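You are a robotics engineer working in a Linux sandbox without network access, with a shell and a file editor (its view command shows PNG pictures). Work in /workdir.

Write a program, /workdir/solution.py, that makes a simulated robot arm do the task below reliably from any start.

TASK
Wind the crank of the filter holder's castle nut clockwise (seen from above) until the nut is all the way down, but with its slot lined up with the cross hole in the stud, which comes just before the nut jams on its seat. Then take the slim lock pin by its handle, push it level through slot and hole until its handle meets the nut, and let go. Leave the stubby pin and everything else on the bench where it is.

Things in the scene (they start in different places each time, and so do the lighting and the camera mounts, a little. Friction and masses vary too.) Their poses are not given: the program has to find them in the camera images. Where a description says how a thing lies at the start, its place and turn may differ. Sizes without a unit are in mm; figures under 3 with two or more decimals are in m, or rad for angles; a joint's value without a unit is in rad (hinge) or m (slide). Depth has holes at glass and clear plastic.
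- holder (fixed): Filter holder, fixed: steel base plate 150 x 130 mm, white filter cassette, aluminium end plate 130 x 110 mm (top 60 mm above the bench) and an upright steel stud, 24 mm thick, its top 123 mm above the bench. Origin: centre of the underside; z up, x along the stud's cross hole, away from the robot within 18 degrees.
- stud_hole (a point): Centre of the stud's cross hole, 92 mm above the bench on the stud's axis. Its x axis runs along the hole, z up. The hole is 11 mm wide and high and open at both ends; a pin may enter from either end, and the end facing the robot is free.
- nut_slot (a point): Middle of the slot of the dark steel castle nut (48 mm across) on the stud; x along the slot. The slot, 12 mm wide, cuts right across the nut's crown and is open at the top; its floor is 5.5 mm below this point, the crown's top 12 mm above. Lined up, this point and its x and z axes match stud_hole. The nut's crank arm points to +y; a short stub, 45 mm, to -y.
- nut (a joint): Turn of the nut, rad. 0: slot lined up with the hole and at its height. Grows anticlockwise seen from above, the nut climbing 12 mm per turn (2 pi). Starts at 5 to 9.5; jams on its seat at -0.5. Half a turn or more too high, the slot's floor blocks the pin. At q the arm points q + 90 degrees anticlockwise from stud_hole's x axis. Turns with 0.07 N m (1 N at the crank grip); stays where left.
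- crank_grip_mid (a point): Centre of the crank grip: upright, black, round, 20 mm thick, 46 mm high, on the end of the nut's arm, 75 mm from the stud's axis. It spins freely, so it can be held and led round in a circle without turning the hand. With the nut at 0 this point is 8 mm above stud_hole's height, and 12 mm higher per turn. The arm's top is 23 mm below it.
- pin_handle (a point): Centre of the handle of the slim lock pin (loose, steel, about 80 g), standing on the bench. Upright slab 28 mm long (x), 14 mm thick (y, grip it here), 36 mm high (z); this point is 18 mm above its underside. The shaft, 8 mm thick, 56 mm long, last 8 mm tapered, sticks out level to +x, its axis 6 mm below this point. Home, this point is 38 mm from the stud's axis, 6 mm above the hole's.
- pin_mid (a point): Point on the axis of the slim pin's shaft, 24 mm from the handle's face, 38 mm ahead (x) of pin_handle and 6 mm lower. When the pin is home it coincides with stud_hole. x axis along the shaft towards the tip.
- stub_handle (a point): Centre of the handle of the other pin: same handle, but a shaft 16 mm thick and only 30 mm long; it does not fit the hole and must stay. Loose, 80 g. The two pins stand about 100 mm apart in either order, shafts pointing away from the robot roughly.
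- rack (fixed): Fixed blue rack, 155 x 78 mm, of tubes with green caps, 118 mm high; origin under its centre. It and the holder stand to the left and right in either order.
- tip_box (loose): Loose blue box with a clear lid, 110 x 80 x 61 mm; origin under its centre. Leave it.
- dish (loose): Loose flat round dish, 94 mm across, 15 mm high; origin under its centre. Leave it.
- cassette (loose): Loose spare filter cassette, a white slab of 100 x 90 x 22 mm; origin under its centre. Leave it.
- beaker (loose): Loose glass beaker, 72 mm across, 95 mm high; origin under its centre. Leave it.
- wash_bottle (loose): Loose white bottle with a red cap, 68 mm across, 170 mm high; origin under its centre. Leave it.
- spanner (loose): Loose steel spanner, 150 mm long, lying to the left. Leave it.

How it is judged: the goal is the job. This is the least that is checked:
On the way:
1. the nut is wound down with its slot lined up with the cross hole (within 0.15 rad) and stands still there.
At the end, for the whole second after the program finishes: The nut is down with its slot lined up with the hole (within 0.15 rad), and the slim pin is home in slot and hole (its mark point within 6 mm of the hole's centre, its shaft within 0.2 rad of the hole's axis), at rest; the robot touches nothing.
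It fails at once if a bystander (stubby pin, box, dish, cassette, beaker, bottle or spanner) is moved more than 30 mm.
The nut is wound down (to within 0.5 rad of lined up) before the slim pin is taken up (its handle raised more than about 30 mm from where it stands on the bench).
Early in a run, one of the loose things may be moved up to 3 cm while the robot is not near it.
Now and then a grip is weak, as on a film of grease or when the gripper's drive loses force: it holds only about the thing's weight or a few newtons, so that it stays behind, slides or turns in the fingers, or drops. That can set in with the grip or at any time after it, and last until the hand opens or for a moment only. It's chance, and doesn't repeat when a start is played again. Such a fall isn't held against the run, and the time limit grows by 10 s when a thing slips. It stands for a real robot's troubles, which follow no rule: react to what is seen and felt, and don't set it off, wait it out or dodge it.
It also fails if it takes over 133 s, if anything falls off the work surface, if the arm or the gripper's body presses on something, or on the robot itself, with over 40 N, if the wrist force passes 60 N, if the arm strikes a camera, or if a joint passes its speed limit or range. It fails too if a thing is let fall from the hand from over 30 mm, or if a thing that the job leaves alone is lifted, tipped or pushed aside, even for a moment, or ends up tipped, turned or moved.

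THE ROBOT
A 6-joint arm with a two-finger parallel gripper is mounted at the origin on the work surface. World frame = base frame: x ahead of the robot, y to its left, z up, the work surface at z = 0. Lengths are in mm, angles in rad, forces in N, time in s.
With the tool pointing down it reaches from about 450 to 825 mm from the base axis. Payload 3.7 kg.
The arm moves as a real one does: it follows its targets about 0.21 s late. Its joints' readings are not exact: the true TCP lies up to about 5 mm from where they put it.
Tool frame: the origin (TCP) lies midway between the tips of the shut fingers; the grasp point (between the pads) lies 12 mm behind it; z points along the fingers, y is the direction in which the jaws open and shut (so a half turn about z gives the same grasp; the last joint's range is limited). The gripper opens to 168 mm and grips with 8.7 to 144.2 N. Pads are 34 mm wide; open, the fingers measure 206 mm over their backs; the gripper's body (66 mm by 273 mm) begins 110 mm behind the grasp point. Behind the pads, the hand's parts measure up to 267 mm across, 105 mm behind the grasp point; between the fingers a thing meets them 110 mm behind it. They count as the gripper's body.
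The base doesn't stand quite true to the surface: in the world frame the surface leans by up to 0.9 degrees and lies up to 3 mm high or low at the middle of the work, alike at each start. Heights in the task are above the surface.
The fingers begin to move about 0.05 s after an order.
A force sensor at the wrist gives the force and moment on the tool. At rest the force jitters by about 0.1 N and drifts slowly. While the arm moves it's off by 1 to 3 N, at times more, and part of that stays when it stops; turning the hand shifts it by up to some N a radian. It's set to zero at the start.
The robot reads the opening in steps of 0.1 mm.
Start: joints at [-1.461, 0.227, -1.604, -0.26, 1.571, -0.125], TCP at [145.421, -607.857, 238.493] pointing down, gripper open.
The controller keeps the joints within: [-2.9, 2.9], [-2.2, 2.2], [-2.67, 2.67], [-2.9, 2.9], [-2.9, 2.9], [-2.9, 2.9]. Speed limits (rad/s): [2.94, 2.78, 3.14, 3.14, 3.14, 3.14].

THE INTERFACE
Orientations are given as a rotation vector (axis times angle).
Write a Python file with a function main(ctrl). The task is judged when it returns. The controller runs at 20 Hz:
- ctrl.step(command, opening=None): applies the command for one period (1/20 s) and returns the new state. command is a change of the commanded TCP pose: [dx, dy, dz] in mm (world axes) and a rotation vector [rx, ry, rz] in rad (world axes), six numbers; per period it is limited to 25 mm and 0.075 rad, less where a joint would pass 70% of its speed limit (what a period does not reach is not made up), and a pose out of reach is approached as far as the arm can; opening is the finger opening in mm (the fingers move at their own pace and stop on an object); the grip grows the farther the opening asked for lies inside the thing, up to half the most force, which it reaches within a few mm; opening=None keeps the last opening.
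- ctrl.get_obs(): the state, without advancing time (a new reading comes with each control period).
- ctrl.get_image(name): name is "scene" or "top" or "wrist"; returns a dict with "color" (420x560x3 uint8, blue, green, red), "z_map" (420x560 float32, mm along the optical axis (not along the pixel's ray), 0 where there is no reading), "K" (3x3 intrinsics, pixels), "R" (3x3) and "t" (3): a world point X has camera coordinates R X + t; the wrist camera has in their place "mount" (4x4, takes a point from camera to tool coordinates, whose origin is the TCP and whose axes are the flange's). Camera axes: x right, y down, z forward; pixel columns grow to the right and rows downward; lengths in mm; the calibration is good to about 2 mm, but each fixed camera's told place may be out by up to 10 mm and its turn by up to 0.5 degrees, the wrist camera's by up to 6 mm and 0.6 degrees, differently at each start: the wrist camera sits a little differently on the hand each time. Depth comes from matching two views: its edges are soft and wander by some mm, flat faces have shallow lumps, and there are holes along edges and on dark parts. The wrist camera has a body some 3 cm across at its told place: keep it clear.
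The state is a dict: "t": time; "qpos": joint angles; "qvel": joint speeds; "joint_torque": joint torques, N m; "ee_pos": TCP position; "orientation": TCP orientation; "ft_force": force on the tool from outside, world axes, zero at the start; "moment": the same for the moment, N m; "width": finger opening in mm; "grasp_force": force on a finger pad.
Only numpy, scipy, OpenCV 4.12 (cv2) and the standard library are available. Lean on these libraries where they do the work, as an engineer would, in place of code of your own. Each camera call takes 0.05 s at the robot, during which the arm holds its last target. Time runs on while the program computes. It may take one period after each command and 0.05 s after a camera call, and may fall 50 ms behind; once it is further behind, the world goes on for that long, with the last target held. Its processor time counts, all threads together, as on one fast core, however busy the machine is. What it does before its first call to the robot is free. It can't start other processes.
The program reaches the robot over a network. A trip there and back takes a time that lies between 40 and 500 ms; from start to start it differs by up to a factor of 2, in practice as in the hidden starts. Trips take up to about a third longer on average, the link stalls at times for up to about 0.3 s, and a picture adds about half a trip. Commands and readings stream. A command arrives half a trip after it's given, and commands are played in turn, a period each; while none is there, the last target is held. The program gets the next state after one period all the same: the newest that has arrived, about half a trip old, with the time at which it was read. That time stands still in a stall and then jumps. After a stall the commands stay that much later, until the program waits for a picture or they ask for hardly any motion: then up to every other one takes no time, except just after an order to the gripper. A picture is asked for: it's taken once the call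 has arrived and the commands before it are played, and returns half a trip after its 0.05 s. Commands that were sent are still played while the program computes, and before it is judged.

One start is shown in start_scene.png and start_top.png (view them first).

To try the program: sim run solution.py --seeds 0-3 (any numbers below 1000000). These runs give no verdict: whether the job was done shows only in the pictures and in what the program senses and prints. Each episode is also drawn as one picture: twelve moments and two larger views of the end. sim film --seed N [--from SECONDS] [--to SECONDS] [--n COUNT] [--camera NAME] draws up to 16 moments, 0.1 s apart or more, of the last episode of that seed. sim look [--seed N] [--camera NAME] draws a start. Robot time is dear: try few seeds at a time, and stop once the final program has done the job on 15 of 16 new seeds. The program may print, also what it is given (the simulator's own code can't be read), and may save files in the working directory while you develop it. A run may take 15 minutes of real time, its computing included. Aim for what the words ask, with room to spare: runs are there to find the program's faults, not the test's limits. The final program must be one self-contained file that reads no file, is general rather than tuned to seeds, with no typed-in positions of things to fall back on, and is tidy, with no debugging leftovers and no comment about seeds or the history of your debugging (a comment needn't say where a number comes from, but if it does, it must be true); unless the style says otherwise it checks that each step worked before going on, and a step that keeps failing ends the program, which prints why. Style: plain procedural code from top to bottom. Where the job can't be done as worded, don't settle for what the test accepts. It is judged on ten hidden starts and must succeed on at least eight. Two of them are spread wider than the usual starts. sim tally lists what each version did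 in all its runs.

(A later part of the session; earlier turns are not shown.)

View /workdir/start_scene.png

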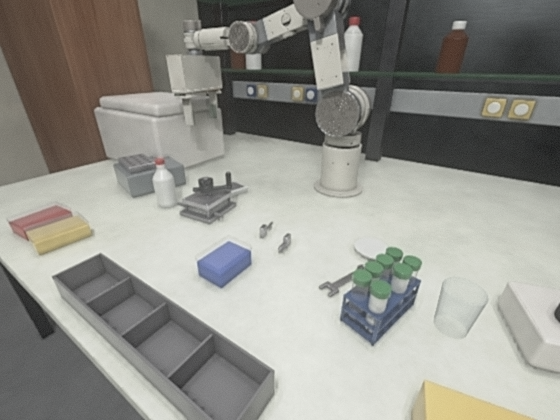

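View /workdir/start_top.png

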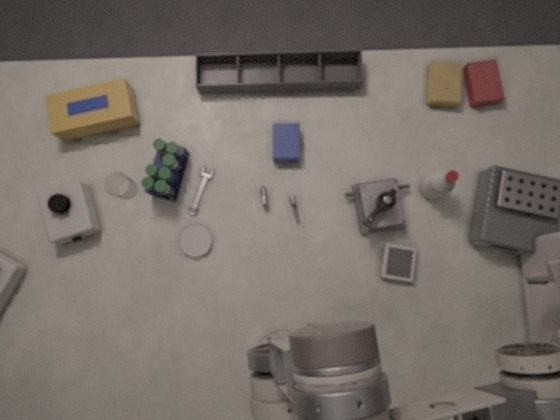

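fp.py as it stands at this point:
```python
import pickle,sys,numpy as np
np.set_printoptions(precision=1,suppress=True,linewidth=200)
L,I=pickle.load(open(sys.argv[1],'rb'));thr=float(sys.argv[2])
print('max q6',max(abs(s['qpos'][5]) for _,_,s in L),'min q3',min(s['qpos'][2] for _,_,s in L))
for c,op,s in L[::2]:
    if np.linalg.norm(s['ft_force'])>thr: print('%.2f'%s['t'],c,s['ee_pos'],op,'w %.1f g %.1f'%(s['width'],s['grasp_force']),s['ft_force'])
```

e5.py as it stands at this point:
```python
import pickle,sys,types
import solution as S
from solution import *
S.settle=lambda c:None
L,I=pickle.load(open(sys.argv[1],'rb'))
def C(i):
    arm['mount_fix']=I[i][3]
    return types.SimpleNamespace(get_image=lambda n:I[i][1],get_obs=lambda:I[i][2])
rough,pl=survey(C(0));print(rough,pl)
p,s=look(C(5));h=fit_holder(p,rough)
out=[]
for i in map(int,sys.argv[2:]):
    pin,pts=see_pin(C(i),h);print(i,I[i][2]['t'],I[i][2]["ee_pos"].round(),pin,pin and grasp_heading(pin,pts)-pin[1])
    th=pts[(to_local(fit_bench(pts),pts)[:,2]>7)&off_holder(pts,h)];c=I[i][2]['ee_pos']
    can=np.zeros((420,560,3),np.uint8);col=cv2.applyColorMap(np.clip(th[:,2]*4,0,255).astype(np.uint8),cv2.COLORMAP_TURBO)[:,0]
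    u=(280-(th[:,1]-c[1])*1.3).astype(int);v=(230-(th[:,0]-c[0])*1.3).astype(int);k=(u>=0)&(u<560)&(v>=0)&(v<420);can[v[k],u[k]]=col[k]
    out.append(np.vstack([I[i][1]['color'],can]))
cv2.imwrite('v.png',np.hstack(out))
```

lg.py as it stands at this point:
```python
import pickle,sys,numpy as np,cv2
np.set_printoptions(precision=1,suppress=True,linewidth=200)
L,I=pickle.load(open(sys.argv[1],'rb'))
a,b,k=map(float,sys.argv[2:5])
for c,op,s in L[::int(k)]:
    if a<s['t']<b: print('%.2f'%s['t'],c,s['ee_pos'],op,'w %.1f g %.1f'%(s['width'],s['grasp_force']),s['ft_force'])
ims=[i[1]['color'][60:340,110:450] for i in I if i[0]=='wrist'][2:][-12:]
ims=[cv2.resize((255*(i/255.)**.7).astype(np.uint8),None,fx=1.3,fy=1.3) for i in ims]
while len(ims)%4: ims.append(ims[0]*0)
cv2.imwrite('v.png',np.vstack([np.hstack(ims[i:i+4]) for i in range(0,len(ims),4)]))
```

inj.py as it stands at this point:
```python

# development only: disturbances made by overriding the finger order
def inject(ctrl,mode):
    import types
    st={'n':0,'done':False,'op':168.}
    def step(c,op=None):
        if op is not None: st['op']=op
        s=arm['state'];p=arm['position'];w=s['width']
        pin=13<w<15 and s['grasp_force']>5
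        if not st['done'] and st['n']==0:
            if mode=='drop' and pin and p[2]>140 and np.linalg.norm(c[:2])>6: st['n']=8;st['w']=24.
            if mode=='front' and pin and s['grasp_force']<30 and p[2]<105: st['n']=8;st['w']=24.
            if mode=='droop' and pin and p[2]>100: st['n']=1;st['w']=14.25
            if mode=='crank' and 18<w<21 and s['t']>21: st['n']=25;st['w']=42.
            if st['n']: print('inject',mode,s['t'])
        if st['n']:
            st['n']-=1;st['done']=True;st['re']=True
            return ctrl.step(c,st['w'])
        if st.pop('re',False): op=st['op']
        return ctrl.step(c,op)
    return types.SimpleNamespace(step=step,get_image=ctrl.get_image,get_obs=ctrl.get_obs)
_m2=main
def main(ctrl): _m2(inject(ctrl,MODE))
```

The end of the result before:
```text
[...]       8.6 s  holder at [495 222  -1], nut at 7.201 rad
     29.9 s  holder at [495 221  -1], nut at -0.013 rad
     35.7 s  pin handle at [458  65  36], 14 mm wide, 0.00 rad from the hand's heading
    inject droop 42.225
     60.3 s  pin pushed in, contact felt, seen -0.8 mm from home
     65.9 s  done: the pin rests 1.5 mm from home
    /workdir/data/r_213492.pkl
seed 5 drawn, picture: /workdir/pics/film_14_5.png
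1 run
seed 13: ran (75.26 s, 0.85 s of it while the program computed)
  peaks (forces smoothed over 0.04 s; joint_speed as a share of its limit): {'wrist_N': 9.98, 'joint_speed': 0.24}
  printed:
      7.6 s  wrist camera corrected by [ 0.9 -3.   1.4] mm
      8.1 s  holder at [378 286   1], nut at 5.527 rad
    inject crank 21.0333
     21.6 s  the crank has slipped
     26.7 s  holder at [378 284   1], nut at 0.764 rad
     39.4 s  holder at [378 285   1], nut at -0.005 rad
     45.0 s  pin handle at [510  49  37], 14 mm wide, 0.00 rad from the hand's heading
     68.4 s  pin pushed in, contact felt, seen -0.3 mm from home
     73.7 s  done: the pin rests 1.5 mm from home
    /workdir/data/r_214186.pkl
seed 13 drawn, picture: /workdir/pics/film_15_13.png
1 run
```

```bash
cd /workdir; python3 fp.py data/r_214186.pkl 99; (cat solution.py; cat <<'E'
def main(ctrl):
    h,p=survey(ctrl)
    print('S',None if h is None else (h[:2].round(),round(np.hypot(*h[:2])),round(np.hypot(h[0]-109,h[1]))),[(int(q[0]),int(q[1])) for q in p])
E
) > sv.py; sim run sv.py --seeds 100-129 | grep -E "^ +S|rror"
sed -i "s/np.linalg.norm(c\[:2\])>6/np.linalg.norm(c[:2])>1.5/; s/st\['n'\]=1;st\['w'\]=14.25/st['n']=3;st['w']=14.2/" inj.py
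mk(){ (cat solution.py rec.py inj.py; echo "MODE='$1'") > dev_$1.py; }; mk drop; mk droop; mk front
sim run dev_drop.py --seeds 6; sim run dev_droop.py --seeds 7;  sim run dev_front.py --seeds 10
```

```text
max q6 0.8029210466585324 min q3 -2.5443017620843307
    S (array([ 493., -331.]), 594, 507) [(458, 48), (461, -79), (283, 745)]
    S (array([591., 154.]), 610, 506) [(425, 51), (449, -86)]
    S (array([ 491., -141.]), 510, 407) [(513, 33), (428, 30)]
    S (array([469., 207.]), 513, 416) [(467, -42), (542, 62), (289, 779)]
    S (array([ 589., -231.]), 632, 532) [(876, 10), (553, -21), (435, -60)]
    S (array([ 647., -168.]), 668, 563) [(426, 81), (432, -171)]
    S (array([588., 144.]), 605, 500) [(441, 70), (527, -129)]
    S (array([ 566., -306.]), 643, 550) [(485, -58), (421, -94), (593, -226), (288, 754)]
    S (array([ 614., -261.]), 668, 569) [(876, 121), (444, -78), (531, 132), (290, 759)]
    S (array([630.,  84.]), 635, 527) [(473, -63), (468, 92)]
    S (array([585., 306.]), 660, 566) [(434, -37), (575, 66)]
    S (array([ 493., -363.]), 612, 529) [(458, 13), (454, -85), (295, 752)]
    S (array([ 512., -222.]), 558, 460) [(492, -26), (455, -68), (288, 774)]
    S (array([ 404., -322.]), 517, 437) [(451, 95), (550, -173)]
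    S (array([396., 190.]), 439, 344) [(411, 3), (439, -128), (279, 748)]
    S (array([596., 327.]), 680, 586) [(573, 35), (418, 81), (282, 762)]
    S (array([ 495., -203.]), 535, 436) [(474, -50), (458, 58)]
    S (array([ 454., -176.]), 487, 387) [(877, 4), (617, -41), (456, -41)]
    S (array([484., 223.]), 533, 437) [(493, 5), (466, 72)]
    S (array([ 538., -210.]), 578, 478) [(466, -34), (487, 51)]
    S (array([ 507., -291.]), 584, 493) [(448, 28), (486, -48), (291, 752)]
    S (array([ 578., -336.]), 669, 577) [(449, 62), (408, -83), (284, 755)]
    S (array([ 530., -211.]), 570, 471) [(485, 30), (508, -37)]
    S (array([444., 318.]), 546, 462) [(441, 27), (532, 63), (287, 775)]
    S (array([547., 239.]), 597, 499) [(476, 44), (462, -46)]
    S (array([ 614., -158.]), 634, 529) [(577, 54), (469, 66)]
    S (array([ 584., -220.]), 624, 524) [(497, 42), (451, -80)]
    S (array([ 496., -228.]), 546, 449) [(456, -37), (443, 67), (298, 765)]
    S (array([535., 295.]), 611, 518) [(435, -29), (495, 97), (285, 760)]
    S (array([444., 197.]), 486, 389) [(563, 0), (423, 10), (503, 133)]
seed 6: stopped at 79.15 s: the force at the wrist passed 60 N (79.15 s, 0.82 s of it while the program computed)
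  peaks (forces smoothed over 0.04 s; joint_speed as a share of its limit): {'wrist_N': 66.39, 'joint_speed': 0.36}
  printed:
      7.8 s  wrist camera corrected by [ 2.  -1.4  2.8] mm
      8.7 s  holder at [ 600 -338    2], nut at 5.936 rad
     29.1 s  holder at [ 600 -338    2], nut at -0.004 rad
     36.5 s  pin handle at [ 495 -189   38], 14 mm wide, 0.00 rad from the hand's heading
     45.6 s  the pin is gone from the fingers
     53.5 s  pin handle at [ 493 -189   38], 14 mm wide, 0.00 rad from the hand's heading
    inject drop 63.125
     66.1 s  the pin is gone from the fingers
     73.9 s  pin handle at [ 530 -204   16], 35 mm wide, 0.00 rad from the hand's heading
seed 6 drawn, picture: /workdir/pics/film_46_6.png
1 run
seed 7: ran (84.96 s, 0.95 s of it while the program computed)
  peaks (forces smoothed over 0.04 s; joint_speed as a share of its limit): {'wrist_N': 9.77, 'joint_speed': 0.38}
  printed:
      7.8 s  wrist camera corrected by [1.7 1.8 0.3] mm
      8.4 s  holder at [508 236   0], nut at 8.568 rad
     31.3 s  holder at [508 236   0], nut at -0.002 rad
     40.5 s  pin handle at [444  38  37], 14 mm wide, 0.00 rad from the hand's heading
    inject droop 46.9667
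     49.0 s  the pin is gone from the fingers
     54.7 s  pin handle at [444  38  37], 14 mm wide, 0.00 rad from the hand's heading
     78.1 s  pin pushed in, contact felt, seen -1.0 mm from home
     83.4 s  done: the pin rests 1.7 mm from home
    /workdir/data/r_216306.pkl
seed 7 drawn, picture: /workdir/pics/film_47_7.png
1 run
seed 10: ran (80.9 s, 0.83 s of it while the program computed)
  peaks (forces smoothed over 0.04 s; joint_speed as a share of its limit): {'wrist_N': 5.55, 'joint_speed': 0.41}
  printed:
      6.9 s  wrist camera corrected by [ 4.3  4.5 -4.2] mm
      7.5 s  holder at [ 558 -247    2], nut at 8.354 rad
     29.6 s  holder at [ 558 -248    2], nut at 0.000 rad
     36.8 s  pin handle at [638 -11  36], 14 mm wide, 0.00 rad from the hand's heading
    inject front 51.0333
     52.9 s  the pin has shifted in the fingers
     79.3 s  giving up: cannot find the slim pin
    /workdir/data/r_217029.pkl
seed 10 drawn, picture: /workdir/pics/film_48_10.png
1 run
```

```bash
cd /workdir; sim film --seed 6 --from 77.6 --to 79.15 --n 8 --camera wrist; python3 e5.py data/r_217029.pkl 11 12 13; python3 lg.py data/r_217029.pkl 50 60 5 | head -40;python3 e5.py data/r_217029.pkl 11 12 13 >/dev/null
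```

View /workdir/pics/film_46_6.png

View /workdir/v.png

```text
picture: /workdir/pics/part_2_6.png
[ 564.03097696 -244.87679131    0.        ] [array([630.52666359,  11.05647949,   0.        ]), array([464.03436138,  42.27309976,   0.        ]), array([292.64143838, 767.89821544,   0.        ])]
11 69.6917 [600. -11. 190.] None None
12 71.7 [602. -14. 190.] None None
13 73.7167 [599.  -9. 190.] None None
50.13 [ 453.1 -223.1  146.7] [ 453.1 -223.   150. ] None w 13.9 g 17.4 [ 0.1 -0.6 -0.7]
50.38 [ 452.8 -223.2  136.7] [ 453.3 -223.1  150.1] None w 13.9 g 17.4 [ 0.  -0.4 -0.7]
50.63 [ 452.5 -223.4  124.5] [ 453.4 -223.2  146.5] None w 13.9 g 17.4 [ 0.1 -0.4 -0.4]
50.88 [ 452.2 -223.6  112.4] [ 452.7 -223.4  135.9] None w 13.9 g 17.4 [ 0.3 -0.5 -0.8]
51.13 [ 451.9 -223.7  102.4] [ 452.3 -223.6  124. ] None w 13.9 g 17.4 [-0.2 -0.7 -0.5]
51.38 [ 451.8 -223.7   99.1] [ 452.2 -223.6  112. ] None w 13.9 g 17.4 [-0.3 -0.3 -0.8]
51.63 [ 451.8 -223.7   99. ] [ 451.8 -223.6  102.6] None w 23.8 g 0.0 [-0.  -0.3  0. ]
51.88 [ 451.8 -223.7   99. ] [ 451.9 -223.8   99.6] None w 19.7 g 0.0 [ 0.1 -0.4  0.1]
52.13 [ 451.8 -223.7   99. ] [ 451.9 -223.8   99.4] None w 13.6 g 0.0 [ 0.2 -0.5  0.2]
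52.38 [ 451.8 -223.7   99. ] [ 451.9 -223.8   99.1] None w 13.6 g 0.0 [ 0.1 -0.5  0.2]
53.25 [ 451.8 -223.8  100.9] [ 451.8 -223.8   99. ] None w 13.6 g 0.0 [ 0.2 -0.6  0. ]
53.50 [ 451.8 -223.8  118.9] [ 451.8 -223.8   99. ] None w 13.6 g 0.0 [ 0.3 -0.5  0.2]
53.75 [ 451.8 -223.8  143.7] [ 450.6 -222.9  100.4] None w 13.6 g 0.0 [-0.2  0.4 -1.1]
54.00 [ 451.8 -223.8  150. ] [ 451.8 -223.7  120.7] None w 13.6 g 0.0 [ 0.1 -0.8 -0.1]
54.25 [ 452.4 -223.3  150. ] [ 452.6 -224.3  143.9] None w 13.6 g 0.0 [ 0.8 -0.3  1.1]
54.50 [ 458.7 -218.3  150. ] [ 451.7 -223.7  148.8] None w 13.6 g 0.0 [-0.2 -0.6  0.1]
54.75 [ 475.9 -203.4  150. ] [ 452.7 -223.   149.8] None w 13.6 g 0.0 [-0.1 -0.7 -0.1]
55.00 [ 499.6 -180.5  150. ] [ 460.1 -217.4  150.5] None w 13.6 g 0.0 [ 0.3 -0.7  1.1]
55.25 [ 523.1 -154.5  150. ] [ 477.2 -202.6  150.5] None w 13.6 g 0.0 [ 0.5 -1.4 -0.4]
55.50 [ 545.2 -126.3  150. ] [ 500.2 -180.2  150.3] None w 13.6 g 0.0 [-0.1 -0.5 -0.1]
55.75 [565.7 -96.  150. ] [ 523.5 -154.2  150.2] None w 13.6 g 0.0 [ 0.6 -0.5  0.6]
56.00 [584.6 -63.8 150. ] [ 545.6 -125.9  150.2] None w 13.6 g 0.0 [ 0.7 -1.  -0. ]
56.25 [601.2 -30.3 150. ] [566.1 -95.6 150.2] None w 13.6 g 0.0 [ 1.2 -0.4 -0.1]
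56.50 [612.7  -3.2 150. ] [584.9 -63.3 150.2] None w 13.6 g 0.0 [ 0.3 -1.6  0.2]
56.75 [617.2   8.6 150. ] [601.2 -30.2 150.1] None w 13.6 g 0.0 [ 1.  -0.3 -0.3]
57.00 [617.8  10.1 150. ] [612.2  -4.  149.8] 13.578 w 13.6 g 0.0 [ 1.8  0.6 -0.1]
57.25 [617.8  10.1 150. ] [616.7   7.8 149.8] None w 13.6 g 0.0 [ 0.7  0.5 -0.1]
57.50 [617.8  10.1 147.4] [617.7   9.5 150.1] None w 13.6 g 0.0 [ 0.8 -0.1  0.1]
57.75 [617.8  10.1 136.7] [617.7   9.9 149.9] None w 13.6 g 0.0 [ 0.6 -0.   0.3]
58.00 [617.8  10.1 122.1] [618.5  10.1 147.4] None w 13.6 g 0.0 [0.5 0.  0.6]
58.25 [617.8  10.1 107.5] [617.9  10.4 135.7] None w 13.6 g 0.0 [ 0.6 -0.6  0.2]
58.50 [617.8  10.1  95.3] [617.8  10.2 121.4] None w 13.6 g 0.0 [ 0.6 -0.9 -0.1]
58.75 [617.8  10.1  91.4] [617.8  10.2 107. ] None w 13.6 g 0.0 [ 0.6  0.  -0.1]
59.00 [617.8  10.1  91.3] [617.6  10.2  95.5] None w 13.6 g 0.0 [ 0.4  0.  -0.4]
59.25 [617.8  10.1  91.3] [617.8  10.1  92. ] None w 13.6 g 0.0 [ 0.6 -0.2 -0.3]
59.50 [617.8  10.1  91.1] [617.9  10.1  91.7] None w 13.6 g 0.0 [ 0.6  0.  -0.1]
59.75 [618.8   9.1  88.2] [617.8  10.1  91.4] None w 13.6 g 0.0 [ 0.7 -0.1  0.1]
```

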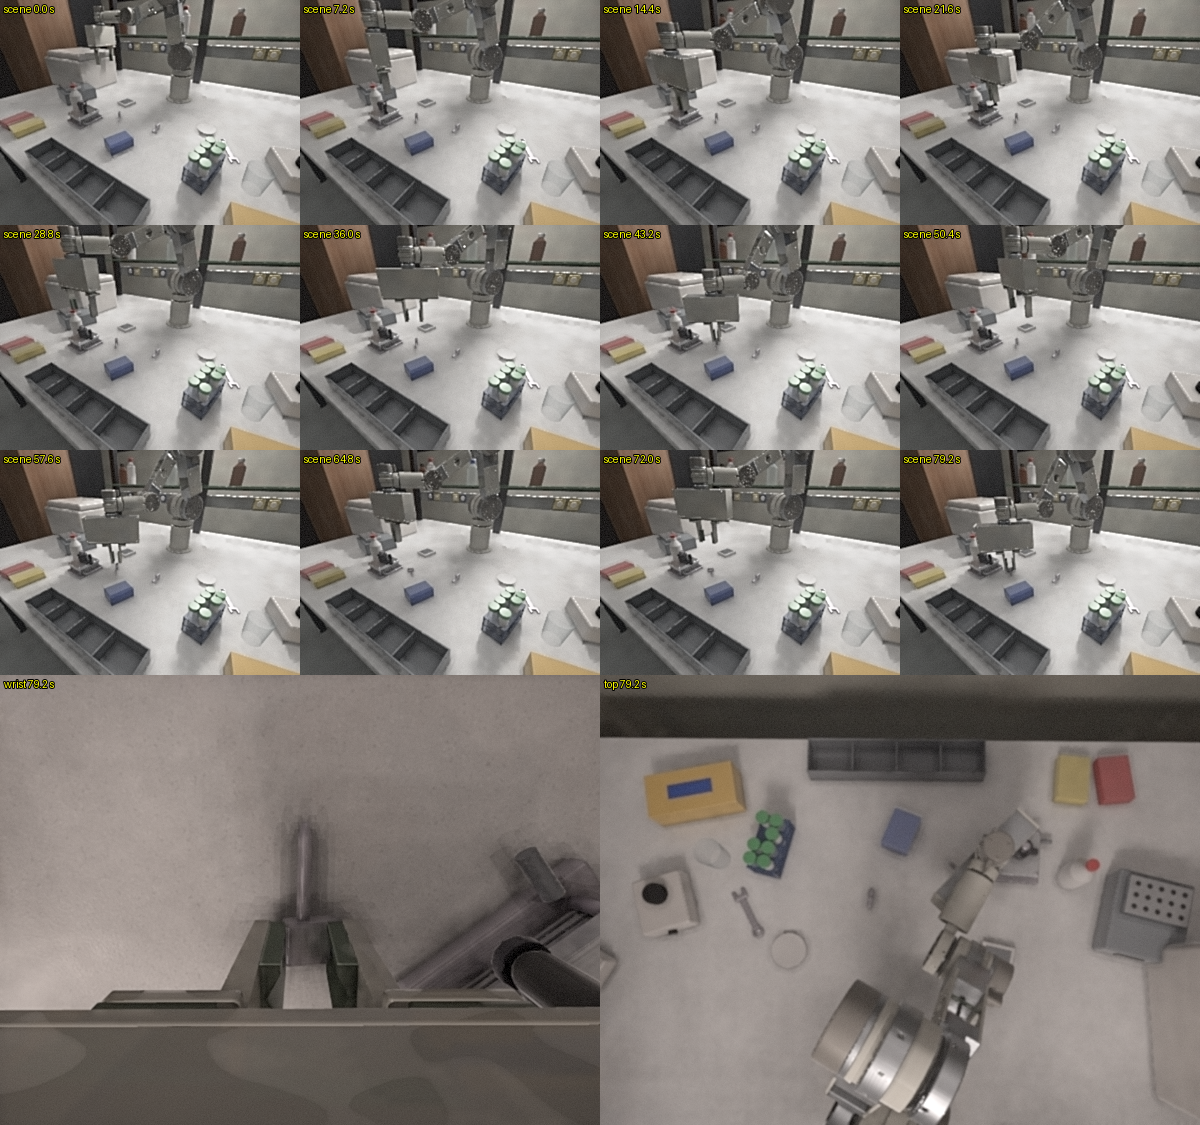

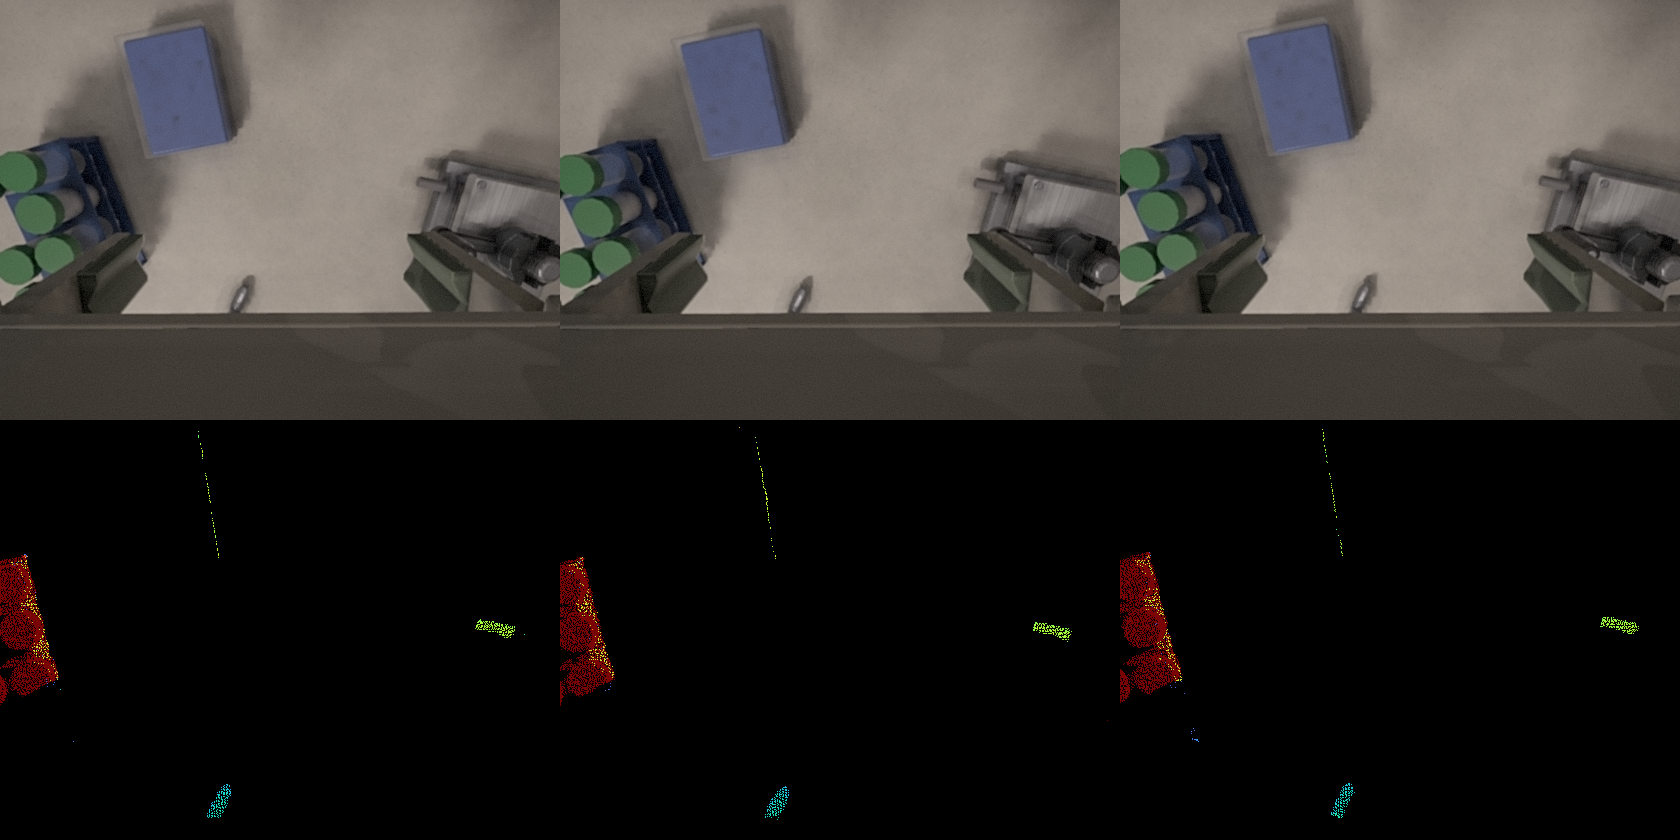

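View /workdir/pics/part_2_6.png

```bash
cd /workdir; (cat solution.py; cat <<'E'
def main(ctrl):
    arm["state"] = ctrl.get_obs()
    arm["position"], arm["rotation"] = measured_pose()
    arm["mount_fix"] = np.zeros(3), Rotation.identity()
    rough,pl=survey(ctrl);yaw=heading(rough)
    travel(ctrl, rough - 35 * along(yaw) + UP * arm["position"][2], yaw)
    holder, turn = inspect_holder(ctrl, rough, yaw, calibrate=True)
    p=to_world(holder,np.array([-135.,0,150]));travel(ctrl,p,yaw_of(holder[1]),40.);settle(ctrl)
    pts,s=look(ctrl);pts=pts[s];z=np.median(pts[(np.linalg.norm(pts[:,:2]-p[:2],axis=1)<25)&(pts[:,2]<20),2]);print('bench seen',z)
    move(ctrl,np.r_[p[:2],z+10],holder[1]*POINT_DOWN);settle(ctrl);f0=arm['state']['ft_force']
    for i in range(200):
        st=command(ctrl,arm['position']-UP*.1,arm['rotation']);f=st['ft_force']-f0
        if f[2]>1: print(round(st['ee_pos'][2]-z,2),f.round(1))
        if f[2]>5:break
    rise(ctrl,40)
E
) > touch.py; sim run touch.py --seeds 6,7
```

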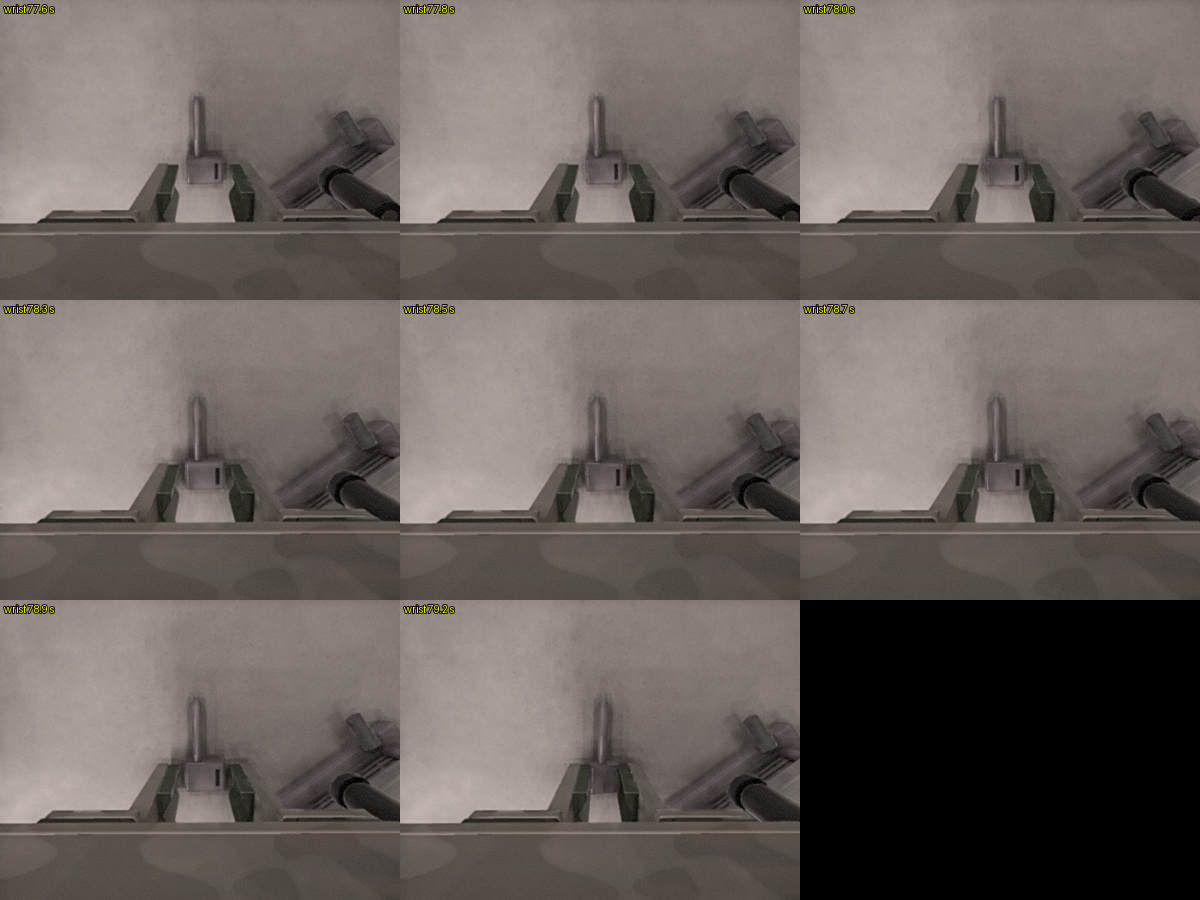

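```text
seed 6: stopped at 20.70 s: the force at the wrist passed 60 N (20.7 s, 0.47 s of it while the program computed)
  peaks (forces smoothed over 0.04 s; joint_speed as a share of its limit): {'wrist_N': 60.41, 'joint_speed': 0.26}
  printed:
      7.8 s  wrist camera corrected by [ 1.9 -1.4  2.8] mm
      8.6 s  holder at [ 600 -338    2], nut at 5.927 rad
    bench seen 2.4885870921378057
    0.15 [-0.1  0.3  1.4]
    0.11 [-3.7  2.8  7.4]
seed 7: ran (18.8 s, 0.36 s of it while the program computed)
  peaks (forces smoothed over 0.04 s; joint_speed as a share of its limit): {'wrist_N': 50.73, 'joint_speed': 0.32}
  printed:
      7.7 s  wrist camera corrected by [1.8 1.9 0.3] mm
      8.2 s  holder at [508 236   0], nut at 8.570 rad
    bench seen 0.7210422743936675
    12.54 [-0.2 -0.3  1.2]
    12.53 [-0.3 -0.5  2.1]
    12.52 [-0.1 -0.5  3.2]
    12.51 [-0.  -0.9  4.1]
    12.49 [-0.1 -1.   5. ]
seed 6 drawn, picture: /workdir/pics/film_50_6.png
seed 7 drawn, picture: /workdir/pics/film_50_7.png
2 run
```

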